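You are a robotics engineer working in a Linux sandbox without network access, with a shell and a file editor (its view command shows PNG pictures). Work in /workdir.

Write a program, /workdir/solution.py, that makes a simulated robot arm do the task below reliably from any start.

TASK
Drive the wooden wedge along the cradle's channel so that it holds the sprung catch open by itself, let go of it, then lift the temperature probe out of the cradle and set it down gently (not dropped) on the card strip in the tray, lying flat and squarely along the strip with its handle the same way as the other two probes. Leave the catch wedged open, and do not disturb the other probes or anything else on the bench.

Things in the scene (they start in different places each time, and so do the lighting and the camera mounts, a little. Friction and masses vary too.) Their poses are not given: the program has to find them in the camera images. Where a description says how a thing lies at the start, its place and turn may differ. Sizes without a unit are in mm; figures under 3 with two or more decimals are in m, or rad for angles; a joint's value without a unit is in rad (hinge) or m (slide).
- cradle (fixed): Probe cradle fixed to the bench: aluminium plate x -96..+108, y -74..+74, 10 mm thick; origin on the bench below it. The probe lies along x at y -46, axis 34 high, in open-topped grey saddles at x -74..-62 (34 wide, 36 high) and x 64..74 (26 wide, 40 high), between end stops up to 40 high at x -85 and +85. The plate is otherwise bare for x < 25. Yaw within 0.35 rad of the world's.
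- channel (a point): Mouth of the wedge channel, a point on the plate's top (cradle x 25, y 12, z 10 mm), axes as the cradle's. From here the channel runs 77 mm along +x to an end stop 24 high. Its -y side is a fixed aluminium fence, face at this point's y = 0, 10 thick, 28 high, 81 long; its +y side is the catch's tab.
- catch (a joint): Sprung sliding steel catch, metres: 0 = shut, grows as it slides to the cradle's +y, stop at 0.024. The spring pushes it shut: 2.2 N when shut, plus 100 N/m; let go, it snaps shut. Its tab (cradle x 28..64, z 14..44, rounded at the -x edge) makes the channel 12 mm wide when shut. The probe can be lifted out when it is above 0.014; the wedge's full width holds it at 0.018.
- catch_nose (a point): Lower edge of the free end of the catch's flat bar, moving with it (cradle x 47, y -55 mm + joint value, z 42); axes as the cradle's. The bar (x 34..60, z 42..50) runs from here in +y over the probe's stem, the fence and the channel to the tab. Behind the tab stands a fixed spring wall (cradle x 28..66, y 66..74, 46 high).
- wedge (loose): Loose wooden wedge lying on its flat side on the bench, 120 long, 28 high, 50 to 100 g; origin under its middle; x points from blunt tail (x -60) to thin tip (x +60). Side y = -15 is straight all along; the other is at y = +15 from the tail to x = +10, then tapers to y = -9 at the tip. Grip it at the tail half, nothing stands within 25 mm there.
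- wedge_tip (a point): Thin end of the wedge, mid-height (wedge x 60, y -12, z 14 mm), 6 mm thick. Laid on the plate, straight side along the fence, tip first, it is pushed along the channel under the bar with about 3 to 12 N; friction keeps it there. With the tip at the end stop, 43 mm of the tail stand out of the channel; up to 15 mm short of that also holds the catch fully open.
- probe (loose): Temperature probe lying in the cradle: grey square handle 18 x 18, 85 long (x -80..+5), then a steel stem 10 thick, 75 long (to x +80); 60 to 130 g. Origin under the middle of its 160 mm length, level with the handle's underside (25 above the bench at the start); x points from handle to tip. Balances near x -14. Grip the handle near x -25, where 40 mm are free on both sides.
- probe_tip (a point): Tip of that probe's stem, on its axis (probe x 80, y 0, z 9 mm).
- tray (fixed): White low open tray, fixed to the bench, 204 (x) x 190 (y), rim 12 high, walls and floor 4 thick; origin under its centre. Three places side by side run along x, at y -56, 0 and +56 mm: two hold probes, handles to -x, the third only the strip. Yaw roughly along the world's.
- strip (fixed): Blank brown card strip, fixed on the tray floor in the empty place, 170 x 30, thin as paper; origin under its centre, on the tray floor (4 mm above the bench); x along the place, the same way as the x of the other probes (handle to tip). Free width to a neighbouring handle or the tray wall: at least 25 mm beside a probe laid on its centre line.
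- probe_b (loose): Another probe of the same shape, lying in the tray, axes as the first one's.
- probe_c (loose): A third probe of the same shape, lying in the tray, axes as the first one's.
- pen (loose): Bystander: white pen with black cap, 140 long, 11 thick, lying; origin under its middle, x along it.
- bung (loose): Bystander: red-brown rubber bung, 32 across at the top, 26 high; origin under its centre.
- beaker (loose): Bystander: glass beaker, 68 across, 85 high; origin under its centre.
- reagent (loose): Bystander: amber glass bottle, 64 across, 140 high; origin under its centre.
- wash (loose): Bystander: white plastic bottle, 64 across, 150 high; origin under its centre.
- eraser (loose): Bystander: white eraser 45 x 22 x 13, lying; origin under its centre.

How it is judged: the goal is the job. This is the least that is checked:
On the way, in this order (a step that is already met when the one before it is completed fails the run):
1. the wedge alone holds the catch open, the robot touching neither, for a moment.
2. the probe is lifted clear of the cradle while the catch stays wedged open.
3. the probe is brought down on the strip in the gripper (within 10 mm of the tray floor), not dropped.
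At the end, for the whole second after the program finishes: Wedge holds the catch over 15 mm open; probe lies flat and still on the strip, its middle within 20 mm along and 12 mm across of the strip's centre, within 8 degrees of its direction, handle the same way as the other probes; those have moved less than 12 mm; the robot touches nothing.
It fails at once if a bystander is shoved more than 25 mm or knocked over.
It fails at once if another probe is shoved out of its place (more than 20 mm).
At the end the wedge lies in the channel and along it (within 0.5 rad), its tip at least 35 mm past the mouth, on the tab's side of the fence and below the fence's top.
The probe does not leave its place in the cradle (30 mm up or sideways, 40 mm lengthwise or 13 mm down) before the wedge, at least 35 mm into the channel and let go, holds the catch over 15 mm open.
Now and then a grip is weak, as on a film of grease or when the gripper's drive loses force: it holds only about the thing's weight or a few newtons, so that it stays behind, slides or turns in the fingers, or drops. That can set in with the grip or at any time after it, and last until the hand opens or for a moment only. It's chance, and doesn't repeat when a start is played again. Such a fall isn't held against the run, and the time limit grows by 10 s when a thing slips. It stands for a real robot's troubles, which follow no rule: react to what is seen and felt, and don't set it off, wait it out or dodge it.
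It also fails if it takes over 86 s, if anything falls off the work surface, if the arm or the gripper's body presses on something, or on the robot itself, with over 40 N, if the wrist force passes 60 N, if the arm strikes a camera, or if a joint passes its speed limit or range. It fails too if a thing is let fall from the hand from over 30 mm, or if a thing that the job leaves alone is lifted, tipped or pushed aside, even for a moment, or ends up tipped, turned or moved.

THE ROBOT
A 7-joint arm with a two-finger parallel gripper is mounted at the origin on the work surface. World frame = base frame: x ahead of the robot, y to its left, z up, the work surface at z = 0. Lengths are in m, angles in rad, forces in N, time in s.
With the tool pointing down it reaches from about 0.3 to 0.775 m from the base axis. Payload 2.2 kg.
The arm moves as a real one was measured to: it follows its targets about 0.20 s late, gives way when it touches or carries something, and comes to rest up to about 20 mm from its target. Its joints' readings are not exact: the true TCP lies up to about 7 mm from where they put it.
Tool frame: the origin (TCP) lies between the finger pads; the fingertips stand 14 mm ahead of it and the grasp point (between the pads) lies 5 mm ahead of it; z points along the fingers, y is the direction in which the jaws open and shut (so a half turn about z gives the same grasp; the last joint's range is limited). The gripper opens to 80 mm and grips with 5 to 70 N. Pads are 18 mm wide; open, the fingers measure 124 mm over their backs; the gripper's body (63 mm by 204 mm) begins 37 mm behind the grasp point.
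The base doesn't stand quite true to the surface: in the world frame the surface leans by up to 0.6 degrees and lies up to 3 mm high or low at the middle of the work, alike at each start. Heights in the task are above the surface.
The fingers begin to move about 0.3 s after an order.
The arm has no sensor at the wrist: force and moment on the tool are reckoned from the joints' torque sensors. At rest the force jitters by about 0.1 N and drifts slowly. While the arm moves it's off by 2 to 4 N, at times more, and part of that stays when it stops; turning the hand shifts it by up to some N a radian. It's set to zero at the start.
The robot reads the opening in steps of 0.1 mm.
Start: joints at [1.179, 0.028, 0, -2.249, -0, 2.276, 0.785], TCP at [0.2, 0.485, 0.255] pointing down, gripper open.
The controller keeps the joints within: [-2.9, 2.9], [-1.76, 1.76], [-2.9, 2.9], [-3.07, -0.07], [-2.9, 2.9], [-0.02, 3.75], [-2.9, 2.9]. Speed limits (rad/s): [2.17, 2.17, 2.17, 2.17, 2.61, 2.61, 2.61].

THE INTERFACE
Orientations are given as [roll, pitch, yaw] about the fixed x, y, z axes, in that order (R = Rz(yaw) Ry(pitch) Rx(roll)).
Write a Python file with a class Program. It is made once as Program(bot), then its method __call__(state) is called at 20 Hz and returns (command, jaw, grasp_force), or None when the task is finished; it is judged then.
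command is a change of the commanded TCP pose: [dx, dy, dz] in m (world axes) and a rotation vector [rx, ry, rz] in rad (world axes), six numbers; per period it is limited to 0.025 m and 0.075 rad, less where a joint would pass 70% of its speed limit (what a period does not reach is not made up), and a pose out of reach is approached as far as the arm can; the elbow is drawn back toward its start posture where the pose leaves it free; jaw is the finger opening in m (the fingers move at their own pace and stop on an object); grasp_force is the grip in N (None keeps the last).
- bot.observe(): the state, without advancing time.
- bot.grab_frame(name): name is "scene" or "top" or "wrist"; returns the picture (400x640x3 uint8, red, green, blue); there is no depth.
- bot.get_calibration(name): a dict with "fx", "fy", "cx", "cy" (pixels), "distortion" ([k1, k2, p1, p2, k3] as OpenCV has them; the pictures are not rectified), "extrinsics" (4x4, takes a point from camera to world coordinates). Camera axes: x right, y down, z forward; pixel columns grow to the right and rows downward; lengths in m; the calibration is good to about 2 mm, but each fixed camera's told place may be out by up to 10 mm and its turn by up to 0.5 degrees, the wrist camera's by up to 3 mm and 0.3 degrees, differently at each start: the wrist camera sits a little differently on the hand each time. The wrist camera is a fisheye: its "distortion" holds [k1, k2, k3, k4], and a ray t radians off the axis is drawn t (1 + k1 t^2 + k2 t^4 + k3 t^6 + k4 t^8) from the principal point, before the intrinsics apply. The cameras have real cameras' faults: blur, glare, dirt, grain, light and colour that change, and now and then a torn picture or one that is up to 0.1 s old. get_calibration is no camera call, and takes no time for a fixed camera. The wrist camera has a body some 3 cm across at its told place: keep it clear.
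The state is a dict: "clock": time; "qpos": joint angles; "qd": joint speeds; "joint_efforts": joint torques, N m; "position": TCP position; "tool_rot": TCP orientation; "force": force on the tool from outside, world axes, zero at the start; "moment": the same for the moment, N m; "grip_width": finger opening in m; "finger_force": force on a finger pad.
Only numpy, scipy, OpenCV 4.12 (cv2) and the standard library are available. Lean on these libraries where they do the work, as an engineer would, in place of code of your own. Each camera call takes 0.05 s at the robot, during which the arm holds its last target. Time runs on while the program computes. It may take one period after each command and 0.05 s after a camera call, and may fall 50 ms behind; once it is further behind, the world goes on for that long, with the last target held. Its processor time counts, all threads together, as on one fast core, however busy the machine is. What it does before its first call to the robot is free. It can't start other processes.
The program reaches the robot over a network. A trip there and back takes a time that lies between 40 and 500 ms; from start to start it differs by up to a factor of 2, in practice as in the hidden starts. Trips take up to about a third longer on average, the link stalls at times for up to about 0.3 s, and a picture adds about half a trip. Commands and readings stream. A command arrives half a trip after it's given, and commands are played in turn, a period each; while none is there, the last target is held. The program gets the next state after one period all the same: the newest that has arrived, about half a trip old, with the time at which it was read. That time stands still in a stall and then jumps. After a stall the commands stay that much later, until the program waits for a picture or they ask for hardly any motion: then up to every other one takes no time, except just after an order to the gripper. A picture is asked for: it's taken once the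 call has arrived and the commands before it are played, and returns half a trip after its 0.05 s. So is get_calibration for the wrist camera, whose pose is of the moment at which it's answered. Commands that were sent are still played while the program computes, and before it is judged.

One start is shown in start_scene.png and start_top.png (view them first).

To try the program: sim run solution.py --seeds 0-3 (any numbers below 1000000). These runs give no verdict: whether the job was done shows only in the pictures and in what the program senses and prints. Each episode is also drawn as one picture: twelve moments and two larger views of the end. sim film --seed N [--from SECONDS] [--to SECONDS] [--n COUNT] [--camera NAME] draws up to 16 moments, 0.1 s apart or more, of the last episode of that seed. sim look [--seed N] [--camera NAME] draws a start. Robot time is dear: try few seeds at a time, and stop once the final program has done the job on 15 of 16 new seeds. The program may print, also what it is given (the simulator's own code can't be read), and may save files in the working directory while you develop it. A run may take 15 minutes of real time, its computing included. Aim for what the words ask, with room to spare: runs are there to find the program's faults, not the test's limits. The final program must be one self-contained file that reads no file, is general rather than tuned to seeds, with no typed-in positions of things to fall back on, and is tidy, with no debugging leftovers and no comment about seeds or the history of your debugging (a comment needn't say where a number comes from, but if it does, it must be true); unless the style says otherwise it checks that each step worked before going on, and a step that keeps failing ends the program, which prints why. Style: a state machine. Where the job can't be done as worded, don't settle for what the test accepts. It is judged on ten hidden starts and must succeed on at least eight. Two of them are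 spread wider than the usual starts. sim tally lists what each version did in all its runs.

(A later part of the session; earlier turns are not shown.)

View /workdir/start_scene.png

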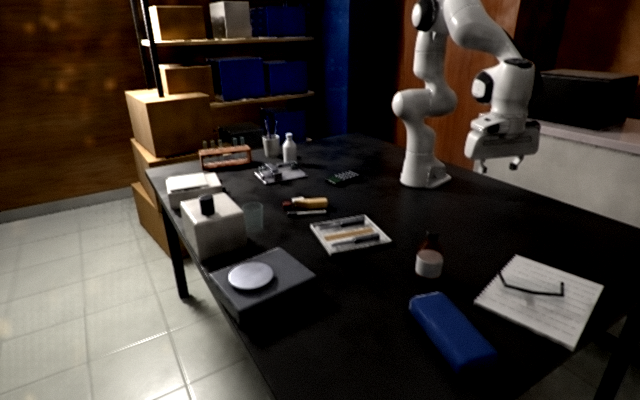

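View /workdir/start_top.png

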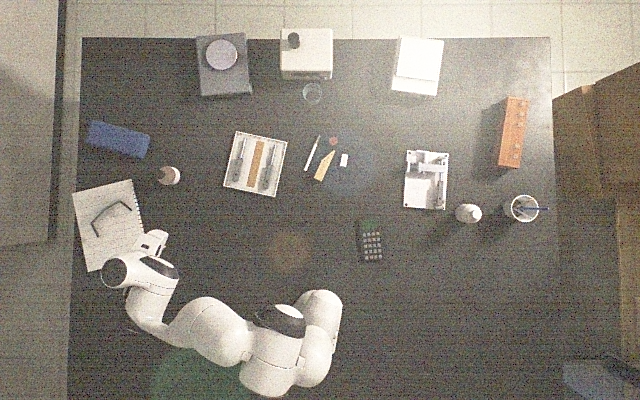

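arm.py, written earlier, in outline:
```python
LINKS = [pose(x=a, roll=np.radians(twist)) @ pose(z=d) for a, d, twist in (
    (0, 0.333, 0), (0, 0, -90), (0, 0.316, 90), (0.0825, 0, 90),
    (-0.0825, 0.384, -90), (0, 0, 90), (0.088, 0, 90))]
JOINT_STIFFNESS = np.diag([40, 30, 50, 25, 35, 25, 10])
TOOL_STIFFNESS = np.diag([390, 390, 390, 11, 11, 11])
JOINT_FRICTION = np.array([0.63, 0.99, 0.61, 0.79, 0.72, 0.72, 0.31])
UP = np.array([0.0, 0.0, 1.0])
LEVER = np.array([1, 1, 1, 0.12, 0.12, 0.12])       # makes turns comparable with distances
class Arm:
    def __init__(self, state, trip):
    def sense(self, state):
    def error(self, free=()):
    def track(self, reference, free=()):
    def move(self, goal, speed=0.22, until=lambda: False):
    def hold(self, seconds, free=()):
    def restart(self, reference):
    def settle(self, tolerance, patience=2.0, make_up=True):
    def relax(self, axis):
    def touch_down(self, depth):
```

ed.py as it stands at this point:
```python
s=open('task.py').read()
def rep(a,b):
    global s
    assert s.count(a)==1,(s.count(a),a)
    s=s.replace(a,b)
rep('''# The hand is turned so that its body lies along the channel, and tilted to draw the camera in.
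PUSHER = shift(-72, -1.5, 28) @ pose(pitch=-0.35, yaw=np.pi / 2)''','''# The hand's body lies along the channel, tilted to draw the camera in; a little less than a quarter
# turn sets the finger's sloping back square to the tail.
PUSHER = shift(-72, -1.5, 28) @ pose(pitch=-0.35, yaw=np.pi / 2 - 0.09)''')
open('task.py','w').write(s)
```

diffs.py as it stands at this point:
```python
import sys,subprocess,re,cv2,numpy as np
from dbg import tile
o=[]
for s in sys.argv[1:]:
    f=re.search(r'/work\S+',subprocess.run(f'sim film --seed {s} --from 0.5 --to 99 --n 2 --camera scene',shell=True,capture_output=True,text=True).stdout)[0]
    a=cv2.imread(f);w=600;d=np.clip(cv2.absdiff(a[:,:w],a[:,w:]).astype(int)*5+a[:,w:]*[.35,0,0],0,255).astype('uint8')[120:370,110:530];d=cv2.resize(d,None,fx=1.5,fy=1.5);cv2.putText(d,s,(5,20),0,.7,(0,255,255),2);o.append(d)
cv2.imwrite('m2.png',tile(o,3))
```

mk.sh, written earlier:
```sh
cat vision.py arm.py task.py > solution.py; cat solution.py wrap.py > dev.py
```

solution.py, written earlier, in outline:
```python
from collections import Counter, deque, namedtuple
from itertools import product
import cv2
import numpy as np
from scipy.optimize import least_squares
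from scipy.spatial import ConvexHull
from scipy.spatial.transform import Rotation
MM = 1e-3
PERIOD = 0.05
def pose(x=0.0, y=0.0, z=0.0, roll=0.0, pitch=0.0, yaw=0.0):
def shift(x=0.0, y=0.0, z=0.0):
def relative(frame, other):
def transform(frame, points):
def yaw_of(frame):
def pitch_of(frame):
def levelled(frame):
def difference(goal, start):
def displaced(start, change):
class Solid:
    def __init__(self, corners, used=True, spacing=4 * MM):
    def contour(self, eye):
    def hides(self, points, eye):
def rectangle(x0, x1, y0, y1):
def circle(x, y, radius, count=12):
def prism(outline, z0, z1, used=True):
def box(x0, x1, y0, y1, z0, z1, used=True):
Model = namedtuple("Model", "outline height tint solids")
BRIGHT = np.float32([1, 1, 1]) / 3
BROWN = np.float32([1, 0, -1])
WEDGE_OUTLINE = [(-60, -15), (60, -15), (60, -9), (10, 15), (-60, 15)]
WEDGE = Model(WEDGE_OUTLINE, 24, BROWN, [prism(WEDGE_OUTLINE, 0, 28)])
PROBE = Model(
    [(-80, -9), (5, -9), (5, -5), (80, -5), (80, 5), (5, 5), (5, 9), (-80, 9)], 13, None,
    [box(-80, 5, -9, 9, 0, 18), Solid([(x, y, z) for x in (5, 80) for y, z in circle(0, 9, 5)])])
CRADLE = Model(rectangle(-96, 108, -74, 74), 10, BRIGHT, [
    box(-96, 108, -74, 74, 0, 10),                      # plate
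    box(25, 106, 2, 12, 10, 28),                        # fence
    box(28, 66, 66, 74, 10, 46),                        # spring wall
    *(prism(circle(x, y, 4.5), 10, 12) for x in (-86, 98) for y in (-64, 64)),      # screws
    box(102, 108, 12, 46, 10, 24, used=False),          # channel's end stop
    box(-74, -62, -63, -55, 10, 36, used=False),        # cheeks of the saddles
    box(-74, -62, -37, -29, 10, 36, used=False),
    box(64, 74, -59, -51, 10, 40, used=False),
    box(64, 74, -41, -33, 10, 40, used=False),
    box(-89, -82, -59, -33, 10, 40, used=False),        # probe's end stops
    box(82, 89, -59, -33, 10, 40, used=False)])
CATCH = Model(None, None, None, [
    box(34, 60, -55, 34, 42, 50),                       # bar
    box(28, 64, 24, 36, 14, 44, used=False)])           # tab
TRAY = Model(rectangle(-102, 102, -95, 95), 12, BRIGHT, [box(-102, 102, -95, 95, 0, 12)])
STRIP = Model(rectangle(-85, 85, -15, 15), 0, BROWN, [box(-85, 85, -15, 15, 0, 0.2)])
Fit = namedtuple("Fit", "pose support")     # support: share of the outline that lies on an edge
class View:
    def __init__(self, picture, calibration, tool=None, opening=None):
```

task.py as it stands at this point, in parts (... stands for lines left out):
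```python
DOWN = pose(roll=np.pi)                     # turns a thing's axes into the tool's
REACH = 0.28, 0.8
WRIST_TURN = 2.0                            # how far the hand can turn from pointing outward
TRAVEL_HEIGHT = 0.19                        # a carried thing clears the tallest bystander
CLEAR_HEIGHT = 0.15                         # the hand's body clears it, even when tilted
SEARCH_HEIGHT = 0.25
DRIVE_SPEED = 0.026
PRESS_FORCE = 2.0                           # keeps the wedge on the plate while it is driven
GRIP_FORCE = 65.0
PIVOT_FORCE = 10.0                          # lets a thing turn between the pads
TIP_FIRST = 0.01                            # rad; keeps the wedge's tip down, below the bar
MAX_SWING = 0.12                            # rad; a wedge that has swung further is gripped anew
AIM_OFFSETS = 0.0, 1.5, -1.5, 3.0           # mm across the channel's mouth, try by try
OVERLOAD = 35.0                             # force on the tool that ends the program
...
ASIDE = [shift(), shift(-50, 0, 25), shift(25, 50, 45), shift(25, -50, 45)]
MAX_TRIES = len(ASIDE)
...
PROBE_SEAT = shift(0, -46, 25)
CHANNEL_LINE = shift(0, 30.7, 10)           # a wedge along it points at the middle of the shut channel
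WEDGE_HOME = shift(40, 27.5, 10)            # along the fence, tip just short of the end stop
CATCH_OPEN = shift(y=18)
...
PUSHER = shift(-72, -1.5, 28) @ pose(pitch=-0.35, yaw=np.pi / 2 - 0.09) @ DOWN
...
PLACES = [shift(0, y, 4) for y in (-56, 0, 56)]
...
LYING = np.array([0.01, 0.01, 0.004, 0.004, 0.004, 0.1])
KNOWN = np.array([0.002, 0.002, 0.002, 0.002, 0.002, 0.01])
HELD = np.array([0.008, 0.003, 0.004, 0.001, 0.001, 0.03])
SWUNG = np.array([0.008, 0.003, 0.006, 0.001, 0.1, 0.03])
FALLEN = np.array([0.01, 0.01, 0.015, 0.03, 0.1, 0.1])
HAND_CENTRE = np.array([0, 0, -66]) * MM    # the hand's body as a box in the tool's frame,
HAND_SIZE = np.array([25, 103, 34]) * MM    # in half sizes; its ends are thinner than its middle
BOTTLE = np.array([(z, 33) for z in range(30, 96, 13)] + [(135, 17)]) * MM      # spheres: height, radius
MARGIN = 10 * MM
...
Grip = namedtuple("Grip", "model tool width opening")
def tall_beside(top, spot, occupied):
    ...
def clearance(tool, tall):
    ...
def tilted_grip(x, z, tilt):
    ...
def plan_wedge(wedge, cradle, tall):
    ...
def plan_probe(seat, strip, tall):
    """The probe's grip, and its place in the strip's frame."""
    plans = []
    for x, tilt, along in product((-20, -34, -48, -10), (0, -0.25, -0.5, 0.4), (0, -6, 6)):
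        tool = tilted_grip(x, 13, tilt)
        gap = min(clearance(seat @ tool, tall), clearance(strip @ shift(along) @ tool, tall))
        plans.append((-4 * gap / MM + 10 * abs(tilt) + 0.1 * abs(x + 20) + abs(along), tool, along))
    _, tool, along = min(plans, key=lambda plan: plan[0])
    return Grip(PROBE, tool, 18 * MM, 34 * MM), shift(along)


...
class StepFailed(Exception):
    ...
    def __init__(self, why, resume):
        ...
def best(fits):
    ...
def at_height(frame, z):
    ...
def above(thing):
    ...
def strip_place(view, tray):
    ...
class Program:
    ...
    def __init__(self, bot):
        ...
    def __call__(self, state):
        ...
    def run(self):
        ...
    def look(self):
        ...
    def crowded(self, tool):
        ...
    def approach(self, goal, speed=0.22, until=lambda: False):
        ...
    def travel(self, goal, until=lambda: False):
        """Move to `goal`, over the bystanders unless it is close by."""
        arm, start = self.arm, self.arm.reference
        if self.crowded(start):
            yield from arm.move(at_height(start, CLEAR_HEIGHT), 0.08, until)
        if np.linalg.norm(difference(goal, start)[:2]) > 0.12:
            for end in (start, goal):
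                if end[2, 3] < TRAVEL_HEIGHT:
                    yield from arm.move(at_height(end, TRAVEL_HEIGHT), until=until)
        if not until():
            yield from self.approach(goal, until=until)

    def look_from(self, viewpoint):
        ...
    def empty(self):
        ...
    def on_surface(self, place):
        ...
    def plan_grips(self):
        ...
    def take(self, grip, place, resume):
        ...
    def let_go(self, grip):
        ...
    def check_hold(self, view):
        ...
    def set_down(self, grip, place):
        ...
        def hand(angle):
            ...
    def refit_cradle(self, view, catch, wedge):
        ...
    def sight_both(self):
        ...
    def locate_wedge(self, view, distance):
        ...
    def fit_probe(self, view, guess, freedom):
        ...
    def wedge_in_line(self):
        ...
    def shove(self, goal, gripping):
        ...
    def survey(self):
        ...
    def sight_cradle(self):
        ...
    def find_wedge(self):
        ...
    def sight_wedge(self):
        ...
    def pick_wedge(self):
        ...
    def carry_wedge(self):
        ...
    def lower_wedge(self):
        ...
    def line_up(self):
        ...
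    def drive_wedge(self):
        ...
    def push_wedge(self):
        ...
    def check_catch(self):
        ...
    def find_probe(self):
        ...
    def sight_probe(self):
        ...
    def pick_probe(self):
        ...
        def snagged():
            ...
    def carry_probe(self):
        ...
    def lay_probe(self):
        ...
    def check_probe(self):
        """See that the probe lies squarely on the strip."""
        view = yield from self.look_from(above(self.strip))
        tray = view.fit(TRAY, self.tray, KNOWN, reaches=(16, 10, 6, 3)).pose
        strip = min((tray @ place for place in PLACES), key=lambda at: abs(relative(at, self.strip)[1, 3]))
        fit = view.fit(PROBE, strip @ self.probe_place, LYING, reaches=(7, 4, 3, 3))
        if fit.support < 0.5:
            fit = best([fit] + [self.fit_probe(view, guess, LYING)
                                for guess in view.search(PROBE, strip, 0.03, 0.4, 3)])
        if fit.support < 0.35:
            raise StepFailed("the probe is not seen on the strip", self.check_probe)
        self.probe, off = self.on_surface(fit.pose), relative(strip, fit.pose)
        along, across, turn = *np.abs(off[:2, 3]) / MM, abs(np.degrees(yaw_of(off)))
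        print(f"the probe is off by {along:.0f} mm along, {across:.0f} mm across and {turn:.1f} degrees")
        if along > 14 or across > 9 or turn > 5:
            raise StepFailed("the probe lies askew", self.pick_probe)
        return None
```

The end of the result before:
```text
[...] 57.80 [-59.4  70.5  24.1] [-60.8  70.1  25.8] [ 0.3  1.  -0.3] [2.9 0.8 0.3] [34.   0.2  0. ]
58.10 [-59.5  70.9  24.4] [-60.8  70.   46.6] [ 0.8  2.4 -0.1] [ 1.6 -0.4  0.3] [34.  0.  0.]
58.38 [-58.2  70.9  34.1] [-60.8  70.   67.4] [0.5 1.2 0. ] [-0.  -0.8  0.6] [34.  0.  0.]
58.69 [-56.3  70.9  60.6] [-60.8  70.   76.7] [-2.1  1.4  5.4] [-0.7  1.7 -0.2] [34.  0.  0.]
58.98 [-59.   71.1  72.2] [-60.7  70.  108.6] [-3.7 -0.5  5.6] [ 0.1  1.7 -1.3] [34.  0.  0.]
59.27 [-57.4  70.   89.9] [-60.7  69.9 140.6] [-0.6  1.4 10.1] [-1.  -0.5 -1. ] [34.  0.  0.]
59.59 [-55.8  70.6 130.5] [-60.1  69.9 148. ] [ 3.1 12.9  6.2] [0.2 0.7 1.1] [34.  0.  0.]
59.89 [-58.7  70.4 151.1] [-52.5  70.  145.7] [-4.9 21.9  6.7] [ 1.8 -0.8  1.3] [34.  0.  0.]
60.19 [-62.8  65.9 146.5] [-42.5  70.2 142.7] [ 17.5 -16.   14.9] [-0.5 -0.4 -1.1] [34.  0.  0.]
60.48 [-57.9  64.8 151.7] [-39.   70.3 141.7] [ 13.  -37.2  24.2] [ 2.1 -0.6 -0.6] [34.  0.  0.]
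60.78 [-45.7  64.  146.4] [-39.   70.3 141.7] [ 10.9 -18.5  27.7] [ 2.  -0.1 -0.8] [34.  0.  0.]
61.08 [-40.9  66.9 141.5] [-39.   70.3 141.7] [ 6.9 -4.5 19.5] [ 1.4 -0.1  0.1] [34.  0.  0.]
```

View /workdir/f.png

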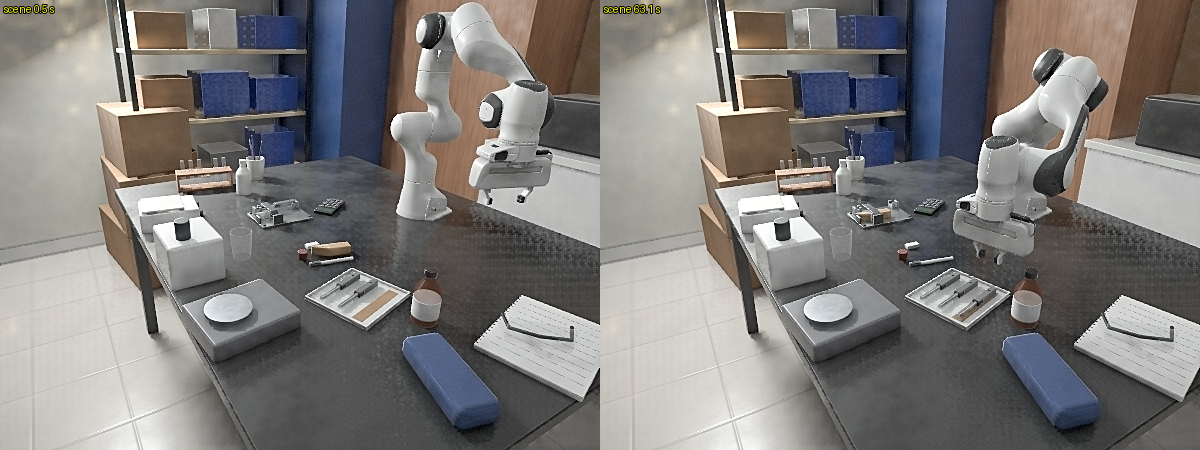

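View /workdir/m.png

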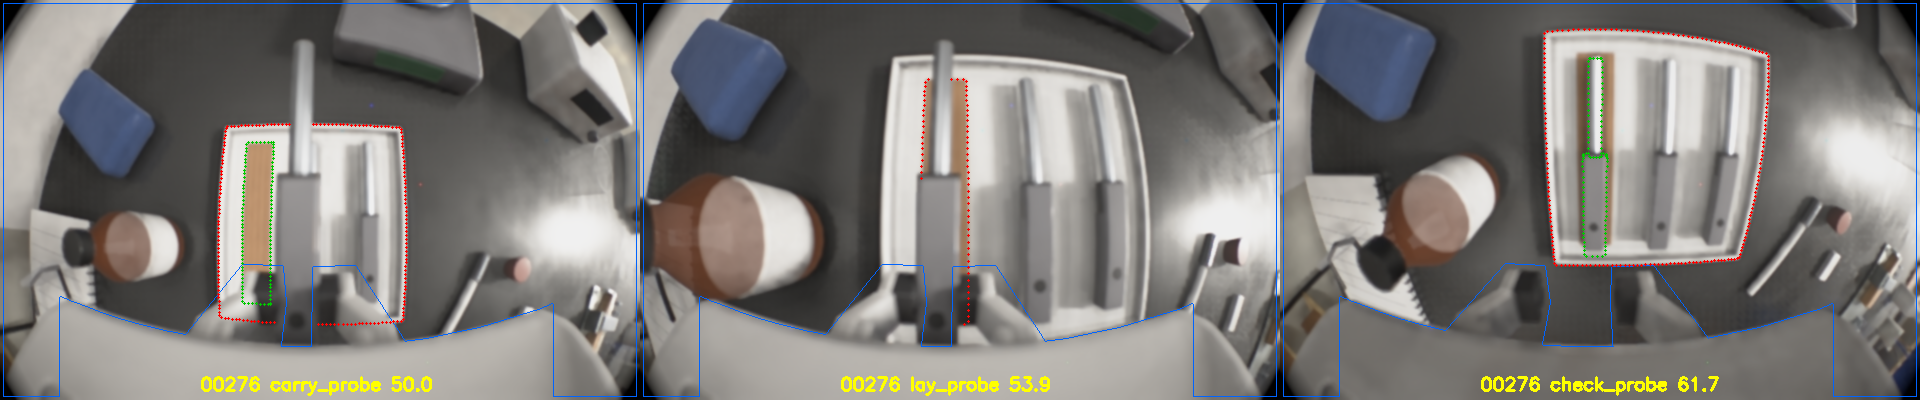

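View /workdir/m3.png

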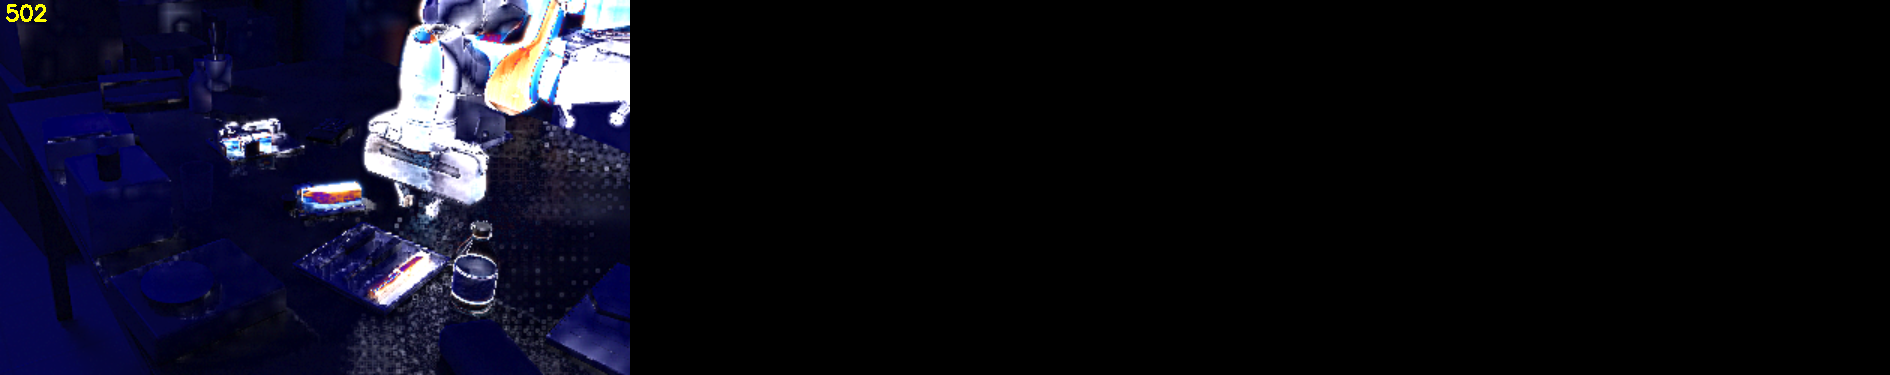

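```bash
cd /workdir && cat > pl.py <<'E'
import sys,pickle
from solution import *
np.set_printoptions(precision=1,suppress=True,linewidth=170)
L=pickle.load(open('d/r_00276.pkl','rb'));top=View(*L['top'])
W=[w for w in L['views'] if w['state']=='carry_probe'][0]
T=max([f for f in W['fits'] if f[0]=='TRAY'],key=lambda f:f[2])[1]
tray=top.fit(TRAY,next(top.search(TRAY,T,.045,.2,1)),LYING,(),(3,2)).pose
print('top vs wrist tray',difference(tray,T)*1e3)
strip=tray@PLACES[2];tall=list(tall_beside(top,tray,[(TRAY,tray)]))
for t in tall: print('bottle in strip frame',transform(np.linalg.inv(strip),(*t,0))*1e3)
import solution;solution.MARGIN=.05
for x in (-5,-20,-34,-48,-62):
    print(x,[(tl,[round(clearance(strip@shift(a)@tilted_grip(x,13,tl),tall)*1e3) for a in(-6,0,6)]) for tl in (0,-.25,-.5,.4)])
g,p=plan_probe(pose(5,5),strip,tall);solution.MARGIN=.01;g,p=plan_probe(pose(5,5),strip,tall);print(g.tool[:3,3]*1e3,pitch_of(g.tool@DOWN),p[0,3])
b=min((transform(np.linalg.inv(tray),(*t,0)) for t in tall),key=lambda p:np.linalg.norm(p[:2]-(-.05,.15)))
ims=[]
for v,pic,TT in [(top,L['top'][0],tray)]+[(View(*w['args']),w['args'][0],T) for w in L['views'] if w['state'] in('carry_probe','lay_probe')]:
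    im=cv2.resize(pic[...,::-1].copy(),None,fx=3,fy=3,interpolation=cv2.INTER_CUBIC)
    for z,r in((0,32),(45,32),(90,32),(140,15)):
        for q in v.project(transform(TT,[(b[0]+x*MM,b[1]+y*MM,z*MM) for x,y in circle(0,0,r,30)])): cv2.circle(im,tuple(np.int32(q*3+1)),1,(0,255,0),-1)
    c=np.int32(v.project(transform(TT,(b[0],b[1],.05)))*3);x0=int(np.clip(c[0]-300,0,1320));y0=int(np.clip(c[1]-300,0,600));ims.append(im[y0:y0+600,x0:x0+600])
cv2.imwrite('m.png',np.hstack(ims))
E
python3 pl.py; sim film --seed 502 --from 51.5 --to 60 --n 4 --camera scene; cp $(ls -t pics/part_*_502.png | head -1) f.png
```

View /workdir/m.png

View /workdir/f.png

```text
top vs wrist tray [ 1.1  1.6 -0.2  0.7  2.6 23.9]
bottle in strip frame [-30.1 115.   -8.6]
-5 [(0, [-21, -21, -19]), (-0.25, [-21, -21, -21]), (-0.5, [-21, -21, -21]), (0.4, [-17, -12, -7])]
-20 [(0, [-21, -21, -21]), (-0.25, [-21, -21, -21]), (-0.5, [-21, -21, -21]), (0.4, [-21, -21, -19])]
-34 [(0, [-21, -21, -21]), (-0.25, [-21, -21, -21]), (-0.5, [-20, -21, -21]), (0.4, [-21, -21, -21])]
-48 [(0, [-21, -21, -21]), (-0.25, [-18, -20, -21]), (-0.5, [-10, -15, -19]), (0.4, [-21, -21, -21])]
-62 [(0, [-15, -19, -21]), (-0.25, [-7, -12, -16]), (-0.5, [3, -3, -8]), (0.4, [-21, -21, -21])]
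[-50.4   0.   19.9] -0.5 -0.006
picture: /workdir/pics/part_32_502.png
```

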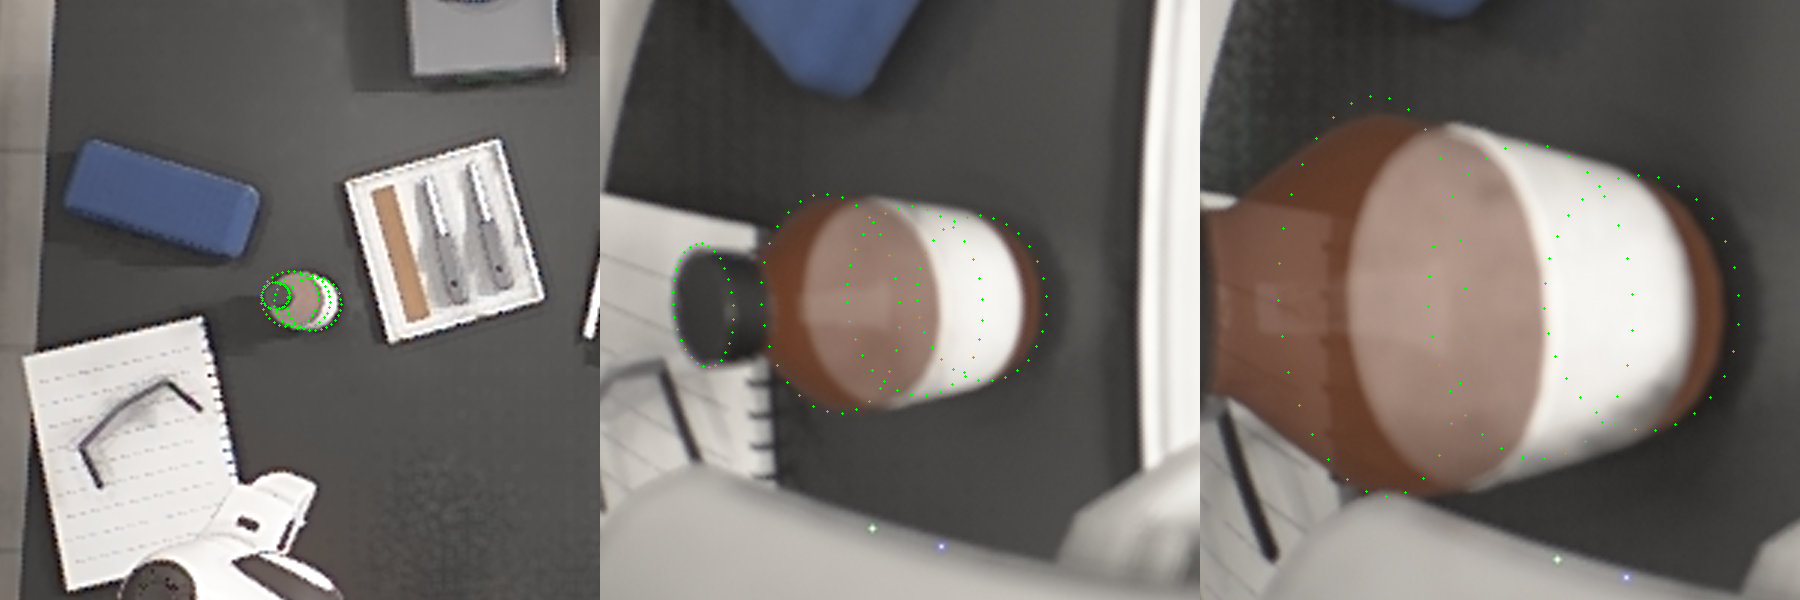

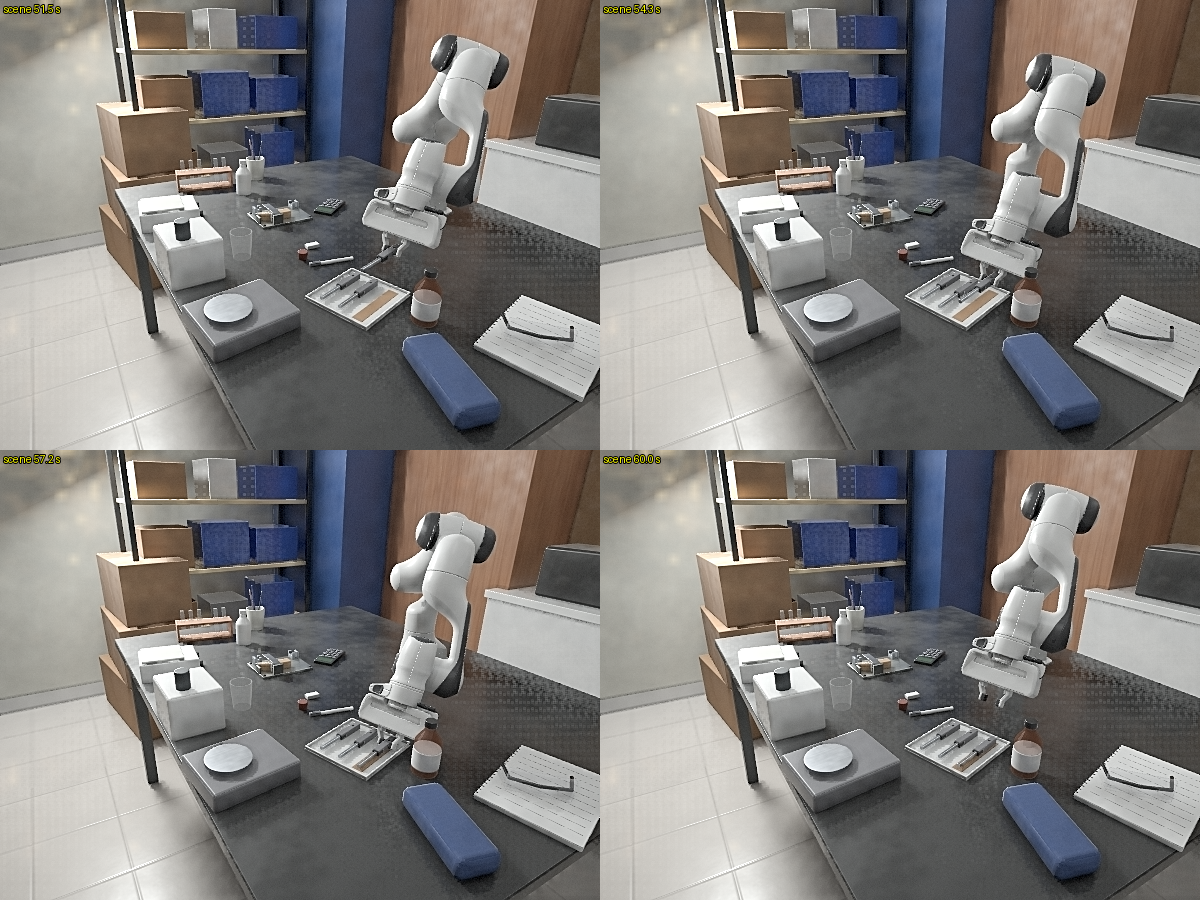

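```bash
cd /workdir && python3 - <<'E'
import pickle
from solution import *
import solution
np.set_printoptions(precision=2,suppress=True,linewidth=200)
L=pickle.load(open('d/r_00276.pkl','rb'));A=np.array(L['log'])
for r in A[::8]:
    if 37<r[0]<50 or 55<r[0]<56: print('%.2f'%r[0],np.round(r[1:4]*1e3),np.round(r[4:7]*1e3),r[-7:])
v=View(*L['views'][0]['args']);m=relative(v.tool,v.camera)[:3,3];print('camera in tool',m*1e3)
for g in((-10,13,.4),(-20,13,.4)): print(g,transform(tilted_grip(*g),m)*1e3)
solution.MARGIN=.05
for tl in(-.5,-.65,-.7): print(tl,[round(clearance(shift(a,0,4)@tilted_grip(-50,13,tl),[(-.030,.115)])*1e3) for a in(-10,-6,0)])
E
```

```text
37.29 [ 432. -260.   83.] [ 432. -260.   75.] [-1.38  0.52  0.81 -2.58  0.35  3.36 -0.23]
37.68 [ 432. -260.   78.] [ 432. -260.   50.] [-1.39  0.54  0.8  -2.58  0.25  3.38 -0.18]
38.09 [ 429. -259.   54.] [ 432. -260.   45.] [-1.34  0.61  0.72 -2.57  0.17  3.44 -0.14]
38.49 [ 433. -259.   46.] [ 432. -260.   45.] [-1.31  0.63  0.68 -2.55  0.12  3.45 -0.09]
38.89 [ 433. -259.   44.] [ 432. -260.   45.] [-1.29  0.63  0.65 -2.55  0.07  3.46 -0.05]
39.10 [ 433. -259.   44.] [ 432. -260.   45.] [-1.27  0.63  0.63 -2.55  0.05  3.46 -0.02]
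39.69 [ 433. -260.   45.] [ 432. -260.   45.] [-1.27  0.62  0.61 -2.55  0.    3.46  0.02]
40.08 [ 433. -258.   45.] [ 432. -260.   45.] [-1.26  0.62  0.6  -2.55 -0.03  3.45  0.05]
40.49 [ 434. -257.   45.] [ 432. -257.   45.] [-1.24  0.61  0.59 -2.55 -0.06  3.45  0.08]
40.88 [ 434. -256.   45.] [ 432. -257.   56.] [-1.22  0.61  0.57 -2.55 -0.07  3.46  0.1 ]
41.29 [ 434. -256.   47.] [ 432. -257.   73.] [-1.22  0.6   0.56 -2.56 -0.11  3.46  0.13]
41.69 [ 434. -258.   62.] [ 432. -257.   80.] [-1.26  0.55  0.59 -2.57 -0.14  3.42  0.18]
42.09 [ 433. -259.   79.] [ 432. -257.   81.] [-1.31  0.51  0.63 -2.59 -0.17  3.39  0.21]
42.49 [ 430. -258.   81.] [ 432. -257.  146.] [-1.31  0.49  0.64 -2.59 -0.18  3.38  0.22]
42.88 [ 437. -254.  104.] [ 432. -256.  190.] [-1.43  0.46  0.76 -2.6  -0.22  3.33  0.27]
43.29 [ 435. -258.  183.] [ 438. -220.  190.] [-1.99  0.35  1.31 -2.63 -0.27  3.12  0.34]
43.68 [ 430. -244.  188.] [ 451. -131.  190.] [-2.09  0.31  1.44 -2.67 -0.27  3.11  0.37]
44.08 [ 442. -179.  189.] [470.  -7. 190.] [-2.09  0.24  1.58 -2.74 -0.27  3.16  0.49]
44.48 [458. -73. 192.] [490. 128. 190.] [-2.23  0.13  1.97 -2.79 -0.28  3.22  0.73]
44.87 [461. -11. 186.] [508. 248. 190.] [-2.68  0.04  2.54 -2.78 -0.5   3.24  1.05]
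45.28 [478.  70. 189.] [521. 331. 190.] [-2.72 -0.01  2.71 -2.67 -0.88  3.19  1.52]
45.67 [490. 140. 186.] [525. 361. 190.] [-2.5  -0.07  2.67 -2.59 -0.76  3.14  1.54]
46.09 [503. 245. 188.] [525. 361. 166.] [-2.23 -0.19  2.64 -2.45 -0.53  3.06  1.53]
46.49 [512. 254. 176.] [525. 361. 166.] [-2.13 -0.26  2.56 -2.42 -0.33  3.1   1.38]
46.88 [511. 255. 160.] [525. 361. 166.] [-2.09 -0.31  2.55 -2.42 -0.21  3.13  1.28]
47.28 [513. 255. 162.] [525. 361. 166.] [-2.08 -0.31  2.56 -2.42 -0.12  3.13  1.19]
47.57 [513. 259. 163.] [515. 277. 163.] [-2.11 -0.31  2.59 -2.42 -0.06  3.15  1.13]
48.08 [517. 261. 163.] [522. 335. 165.] [-2.17 -0.31  2.66 -2.42  0.01  3.17  1.05]
48.48 [520. 301. 171.] [525. 361. 166.] [-2.14 -0.34  2.7  -2.36  0.07  3.17  1.05]
48.88 [526. 352. 170.] [525. 361. 166.] [-2.09 -0.42  2.71 -2.24  0.14  3.14  1.05]
49.27 [529. 361. 168.] [525. 361. 166.] [-2.07 -0.44  2.7  -2.21  0.19  3.12  1.01]
55.14 [500. 411.  36.] [499. 411.  34.] [-2.   -0.79  2.79 -2.04  0.52  3.21  0.91]
55.55 [500. 412.  35.] [499. 411.  29.] [-2.02 -0.79  2.8  -2.04  0.5   3.22  0.91]
55.95 [501. 412.  30.] [499. 411.  25.] [-2.03 -0.8   2.8  -2.04  0.42  3.23  0.99]
camera in tool [ 79.58   7.62 -78.47]
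(-10, 13, 0.4) [95.8  -7.62 60.89]
(-20, 13, 0.4) [85.8  -7.62 60.89]
-0.5 [-4, -8, -13]
-0.65 [2, -2, -7]
-0.7 [4, 0, -5]
```

```bash
cd /workdir && cat > ed.py <<'E'
s=open('task.py').read()
def rep(a,b):
    global s
    assert s.count(a)==1,(s.count(a),a)
    s=s.replace(a,b)
rep('product((-20, -34, -48, -10), (0, -0.25, -0.5, 0.4), (0, -6, 6))','product((-20, -34, -50, -8), (0, -0.25, -0.5, -0.65, 0.4, 0.55), (0, -6, 6, -10))')
rep('''        """Move to `goal`, over the bystanders unless it is close by."""
''','''        """Move to `goal`, over the bystanders unless it is close by.

        The hand travels upright, since a tilt would keep the wrist near its singular posture.
        """
''')
rep('''                    yield from arm.move(at_height(end, TRAVEL_HEIGHT), until=until)
''','''                    droop = 0.1 * abs(pitch_of(end @ DOWN))     # of a thing that was gripped at a tilt
                    upright = levelled(end @ DOWN) @ DOWN
                    yield from arm.move(at_height(upright, TRAVEL_HEIGHT + droop), until=until)
''')
rep('if along > 14 or across > 9 or turn > 5:','if along > 16 or across > 9 or turn > 6:')
open('task.py','w').write(s)
E
python3 ed.py && sh mk.sh && awk 'length>112{print NR": "length}' task.py; python3 - <<'E'
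from solution import *
import solution
print(transform(tilted_grip(-8,13,.55),(.0796,.0076,-.0785))*1e3, transform(tilted_grip(-8,13,.55),(.0315,0,-.032))*1e3)
g,p=plan_probe(pose(5,5),shift(0,0,4),[(-.030,.115)]);print(g.tool[:3,3]*1e3,pitch_of(g.tool@DOWN),p[0,3],clearance(shift(0,0,4)@p@g.tool,[(-.030,.115)]))
E
```

```text
[103.50533557  -7.6         45.32989417] [3.81939499e+01 3.91886976e-15 3.08287596e+01]
[-53.02593203   0.          20.23041899] -0.6499999999999999 -0.01 0.0018846163181295214
```

```bash
cd /workdir && sed -i 's/-0.65, 0.4, 0.55)/-0.65, 0.4)/' task.py && sh mk.sh && sim run dev.py --seeds 502,416 | tee o.txt | grep -v -e drawn -e printed; python3 diffs.py 502 416; python3 - <<'E'
import pickle,numpy as np
np.set_printoptions(precision=2,suppress=True,linewidth=200)
for i in('00276','86257'):
    A=np.array(pickle.load(open(f'd/r_{i}.pkl','rb'))['log']);print(A[:,-7:].min(0),A[:,-7:].max(0),'max err',np.abs(A[:,7:10]).max(0)*1e3)
E
```

View /workdir/m2.png

```text
seed 502: ran (65.58 s, 0.98 s of it while the program computed)
  peaks (forces smoothed over 0.04 s; joint_speed as a share of its limit): {'wrist_N': 7.7, 'joint_speed': 0.69}
    id 00276 trip 0.18
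    the wedge is home, within 0.7 mm
    the probe is off by 5 mm along, 2 mm across and 0.4 degrees
    done: the catch is wedged open and the probe lies on the strip
    survey@0.4 sight_cradle@3.5 sight_wedge@6.4 pick_wedge@10.0 carry_wedge@16.3 lower_wedge@19.4 line_up@25.0 drive_wedge@26.3 check_catch@32.3 pick_probe@34.0 carry_probe@43.5 lay_probe@50.4 check_probe@60.3
seed 416: ran (69.73 s, 1.11 s of it while the program computed)
  peaks (forces smoothed over 0.04 s; joint_speed as a share of its limit): {'wrist_N': 4.98, 'joint_speed': 0.64}
    id 86257 trip 0.15
    the wedge is home, within 1.1 mm
    the probe is off by 5 mm along, 1 mm across and 0.9 degrees
    done: the catch is wedged open and the probe lies on the strip
    survey@0.4 sight_cradle@3.3 sight_wedge@6.2 pick_wedge@10.1 carry_wedge@17.1 lower_wedge@22.2 line_up@26.8 drive_wedge@27.4 sight_wedge@30.6 push_wedge@32.7 check_catch@43.6 pick_probe@46.4 carry_probe@52.0 lay_probe@57.9 check_probe@66.1
2 run
[-1.76 -0.43 -0.41 -2.67 -2.04  2.13 -0.67] [ 1.18  0.79  1.2  -1.74  0.87  3.63  2.86] max err [14.63 34.05 28.19]
[-0.71 -0.43 -0.38 -2.67 -0.23  2.28 -0.65] [ 1.18  0.73  0.56 -1.83  0.71  3.16  1.62] max err [12.03  6.43 11.64]
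```

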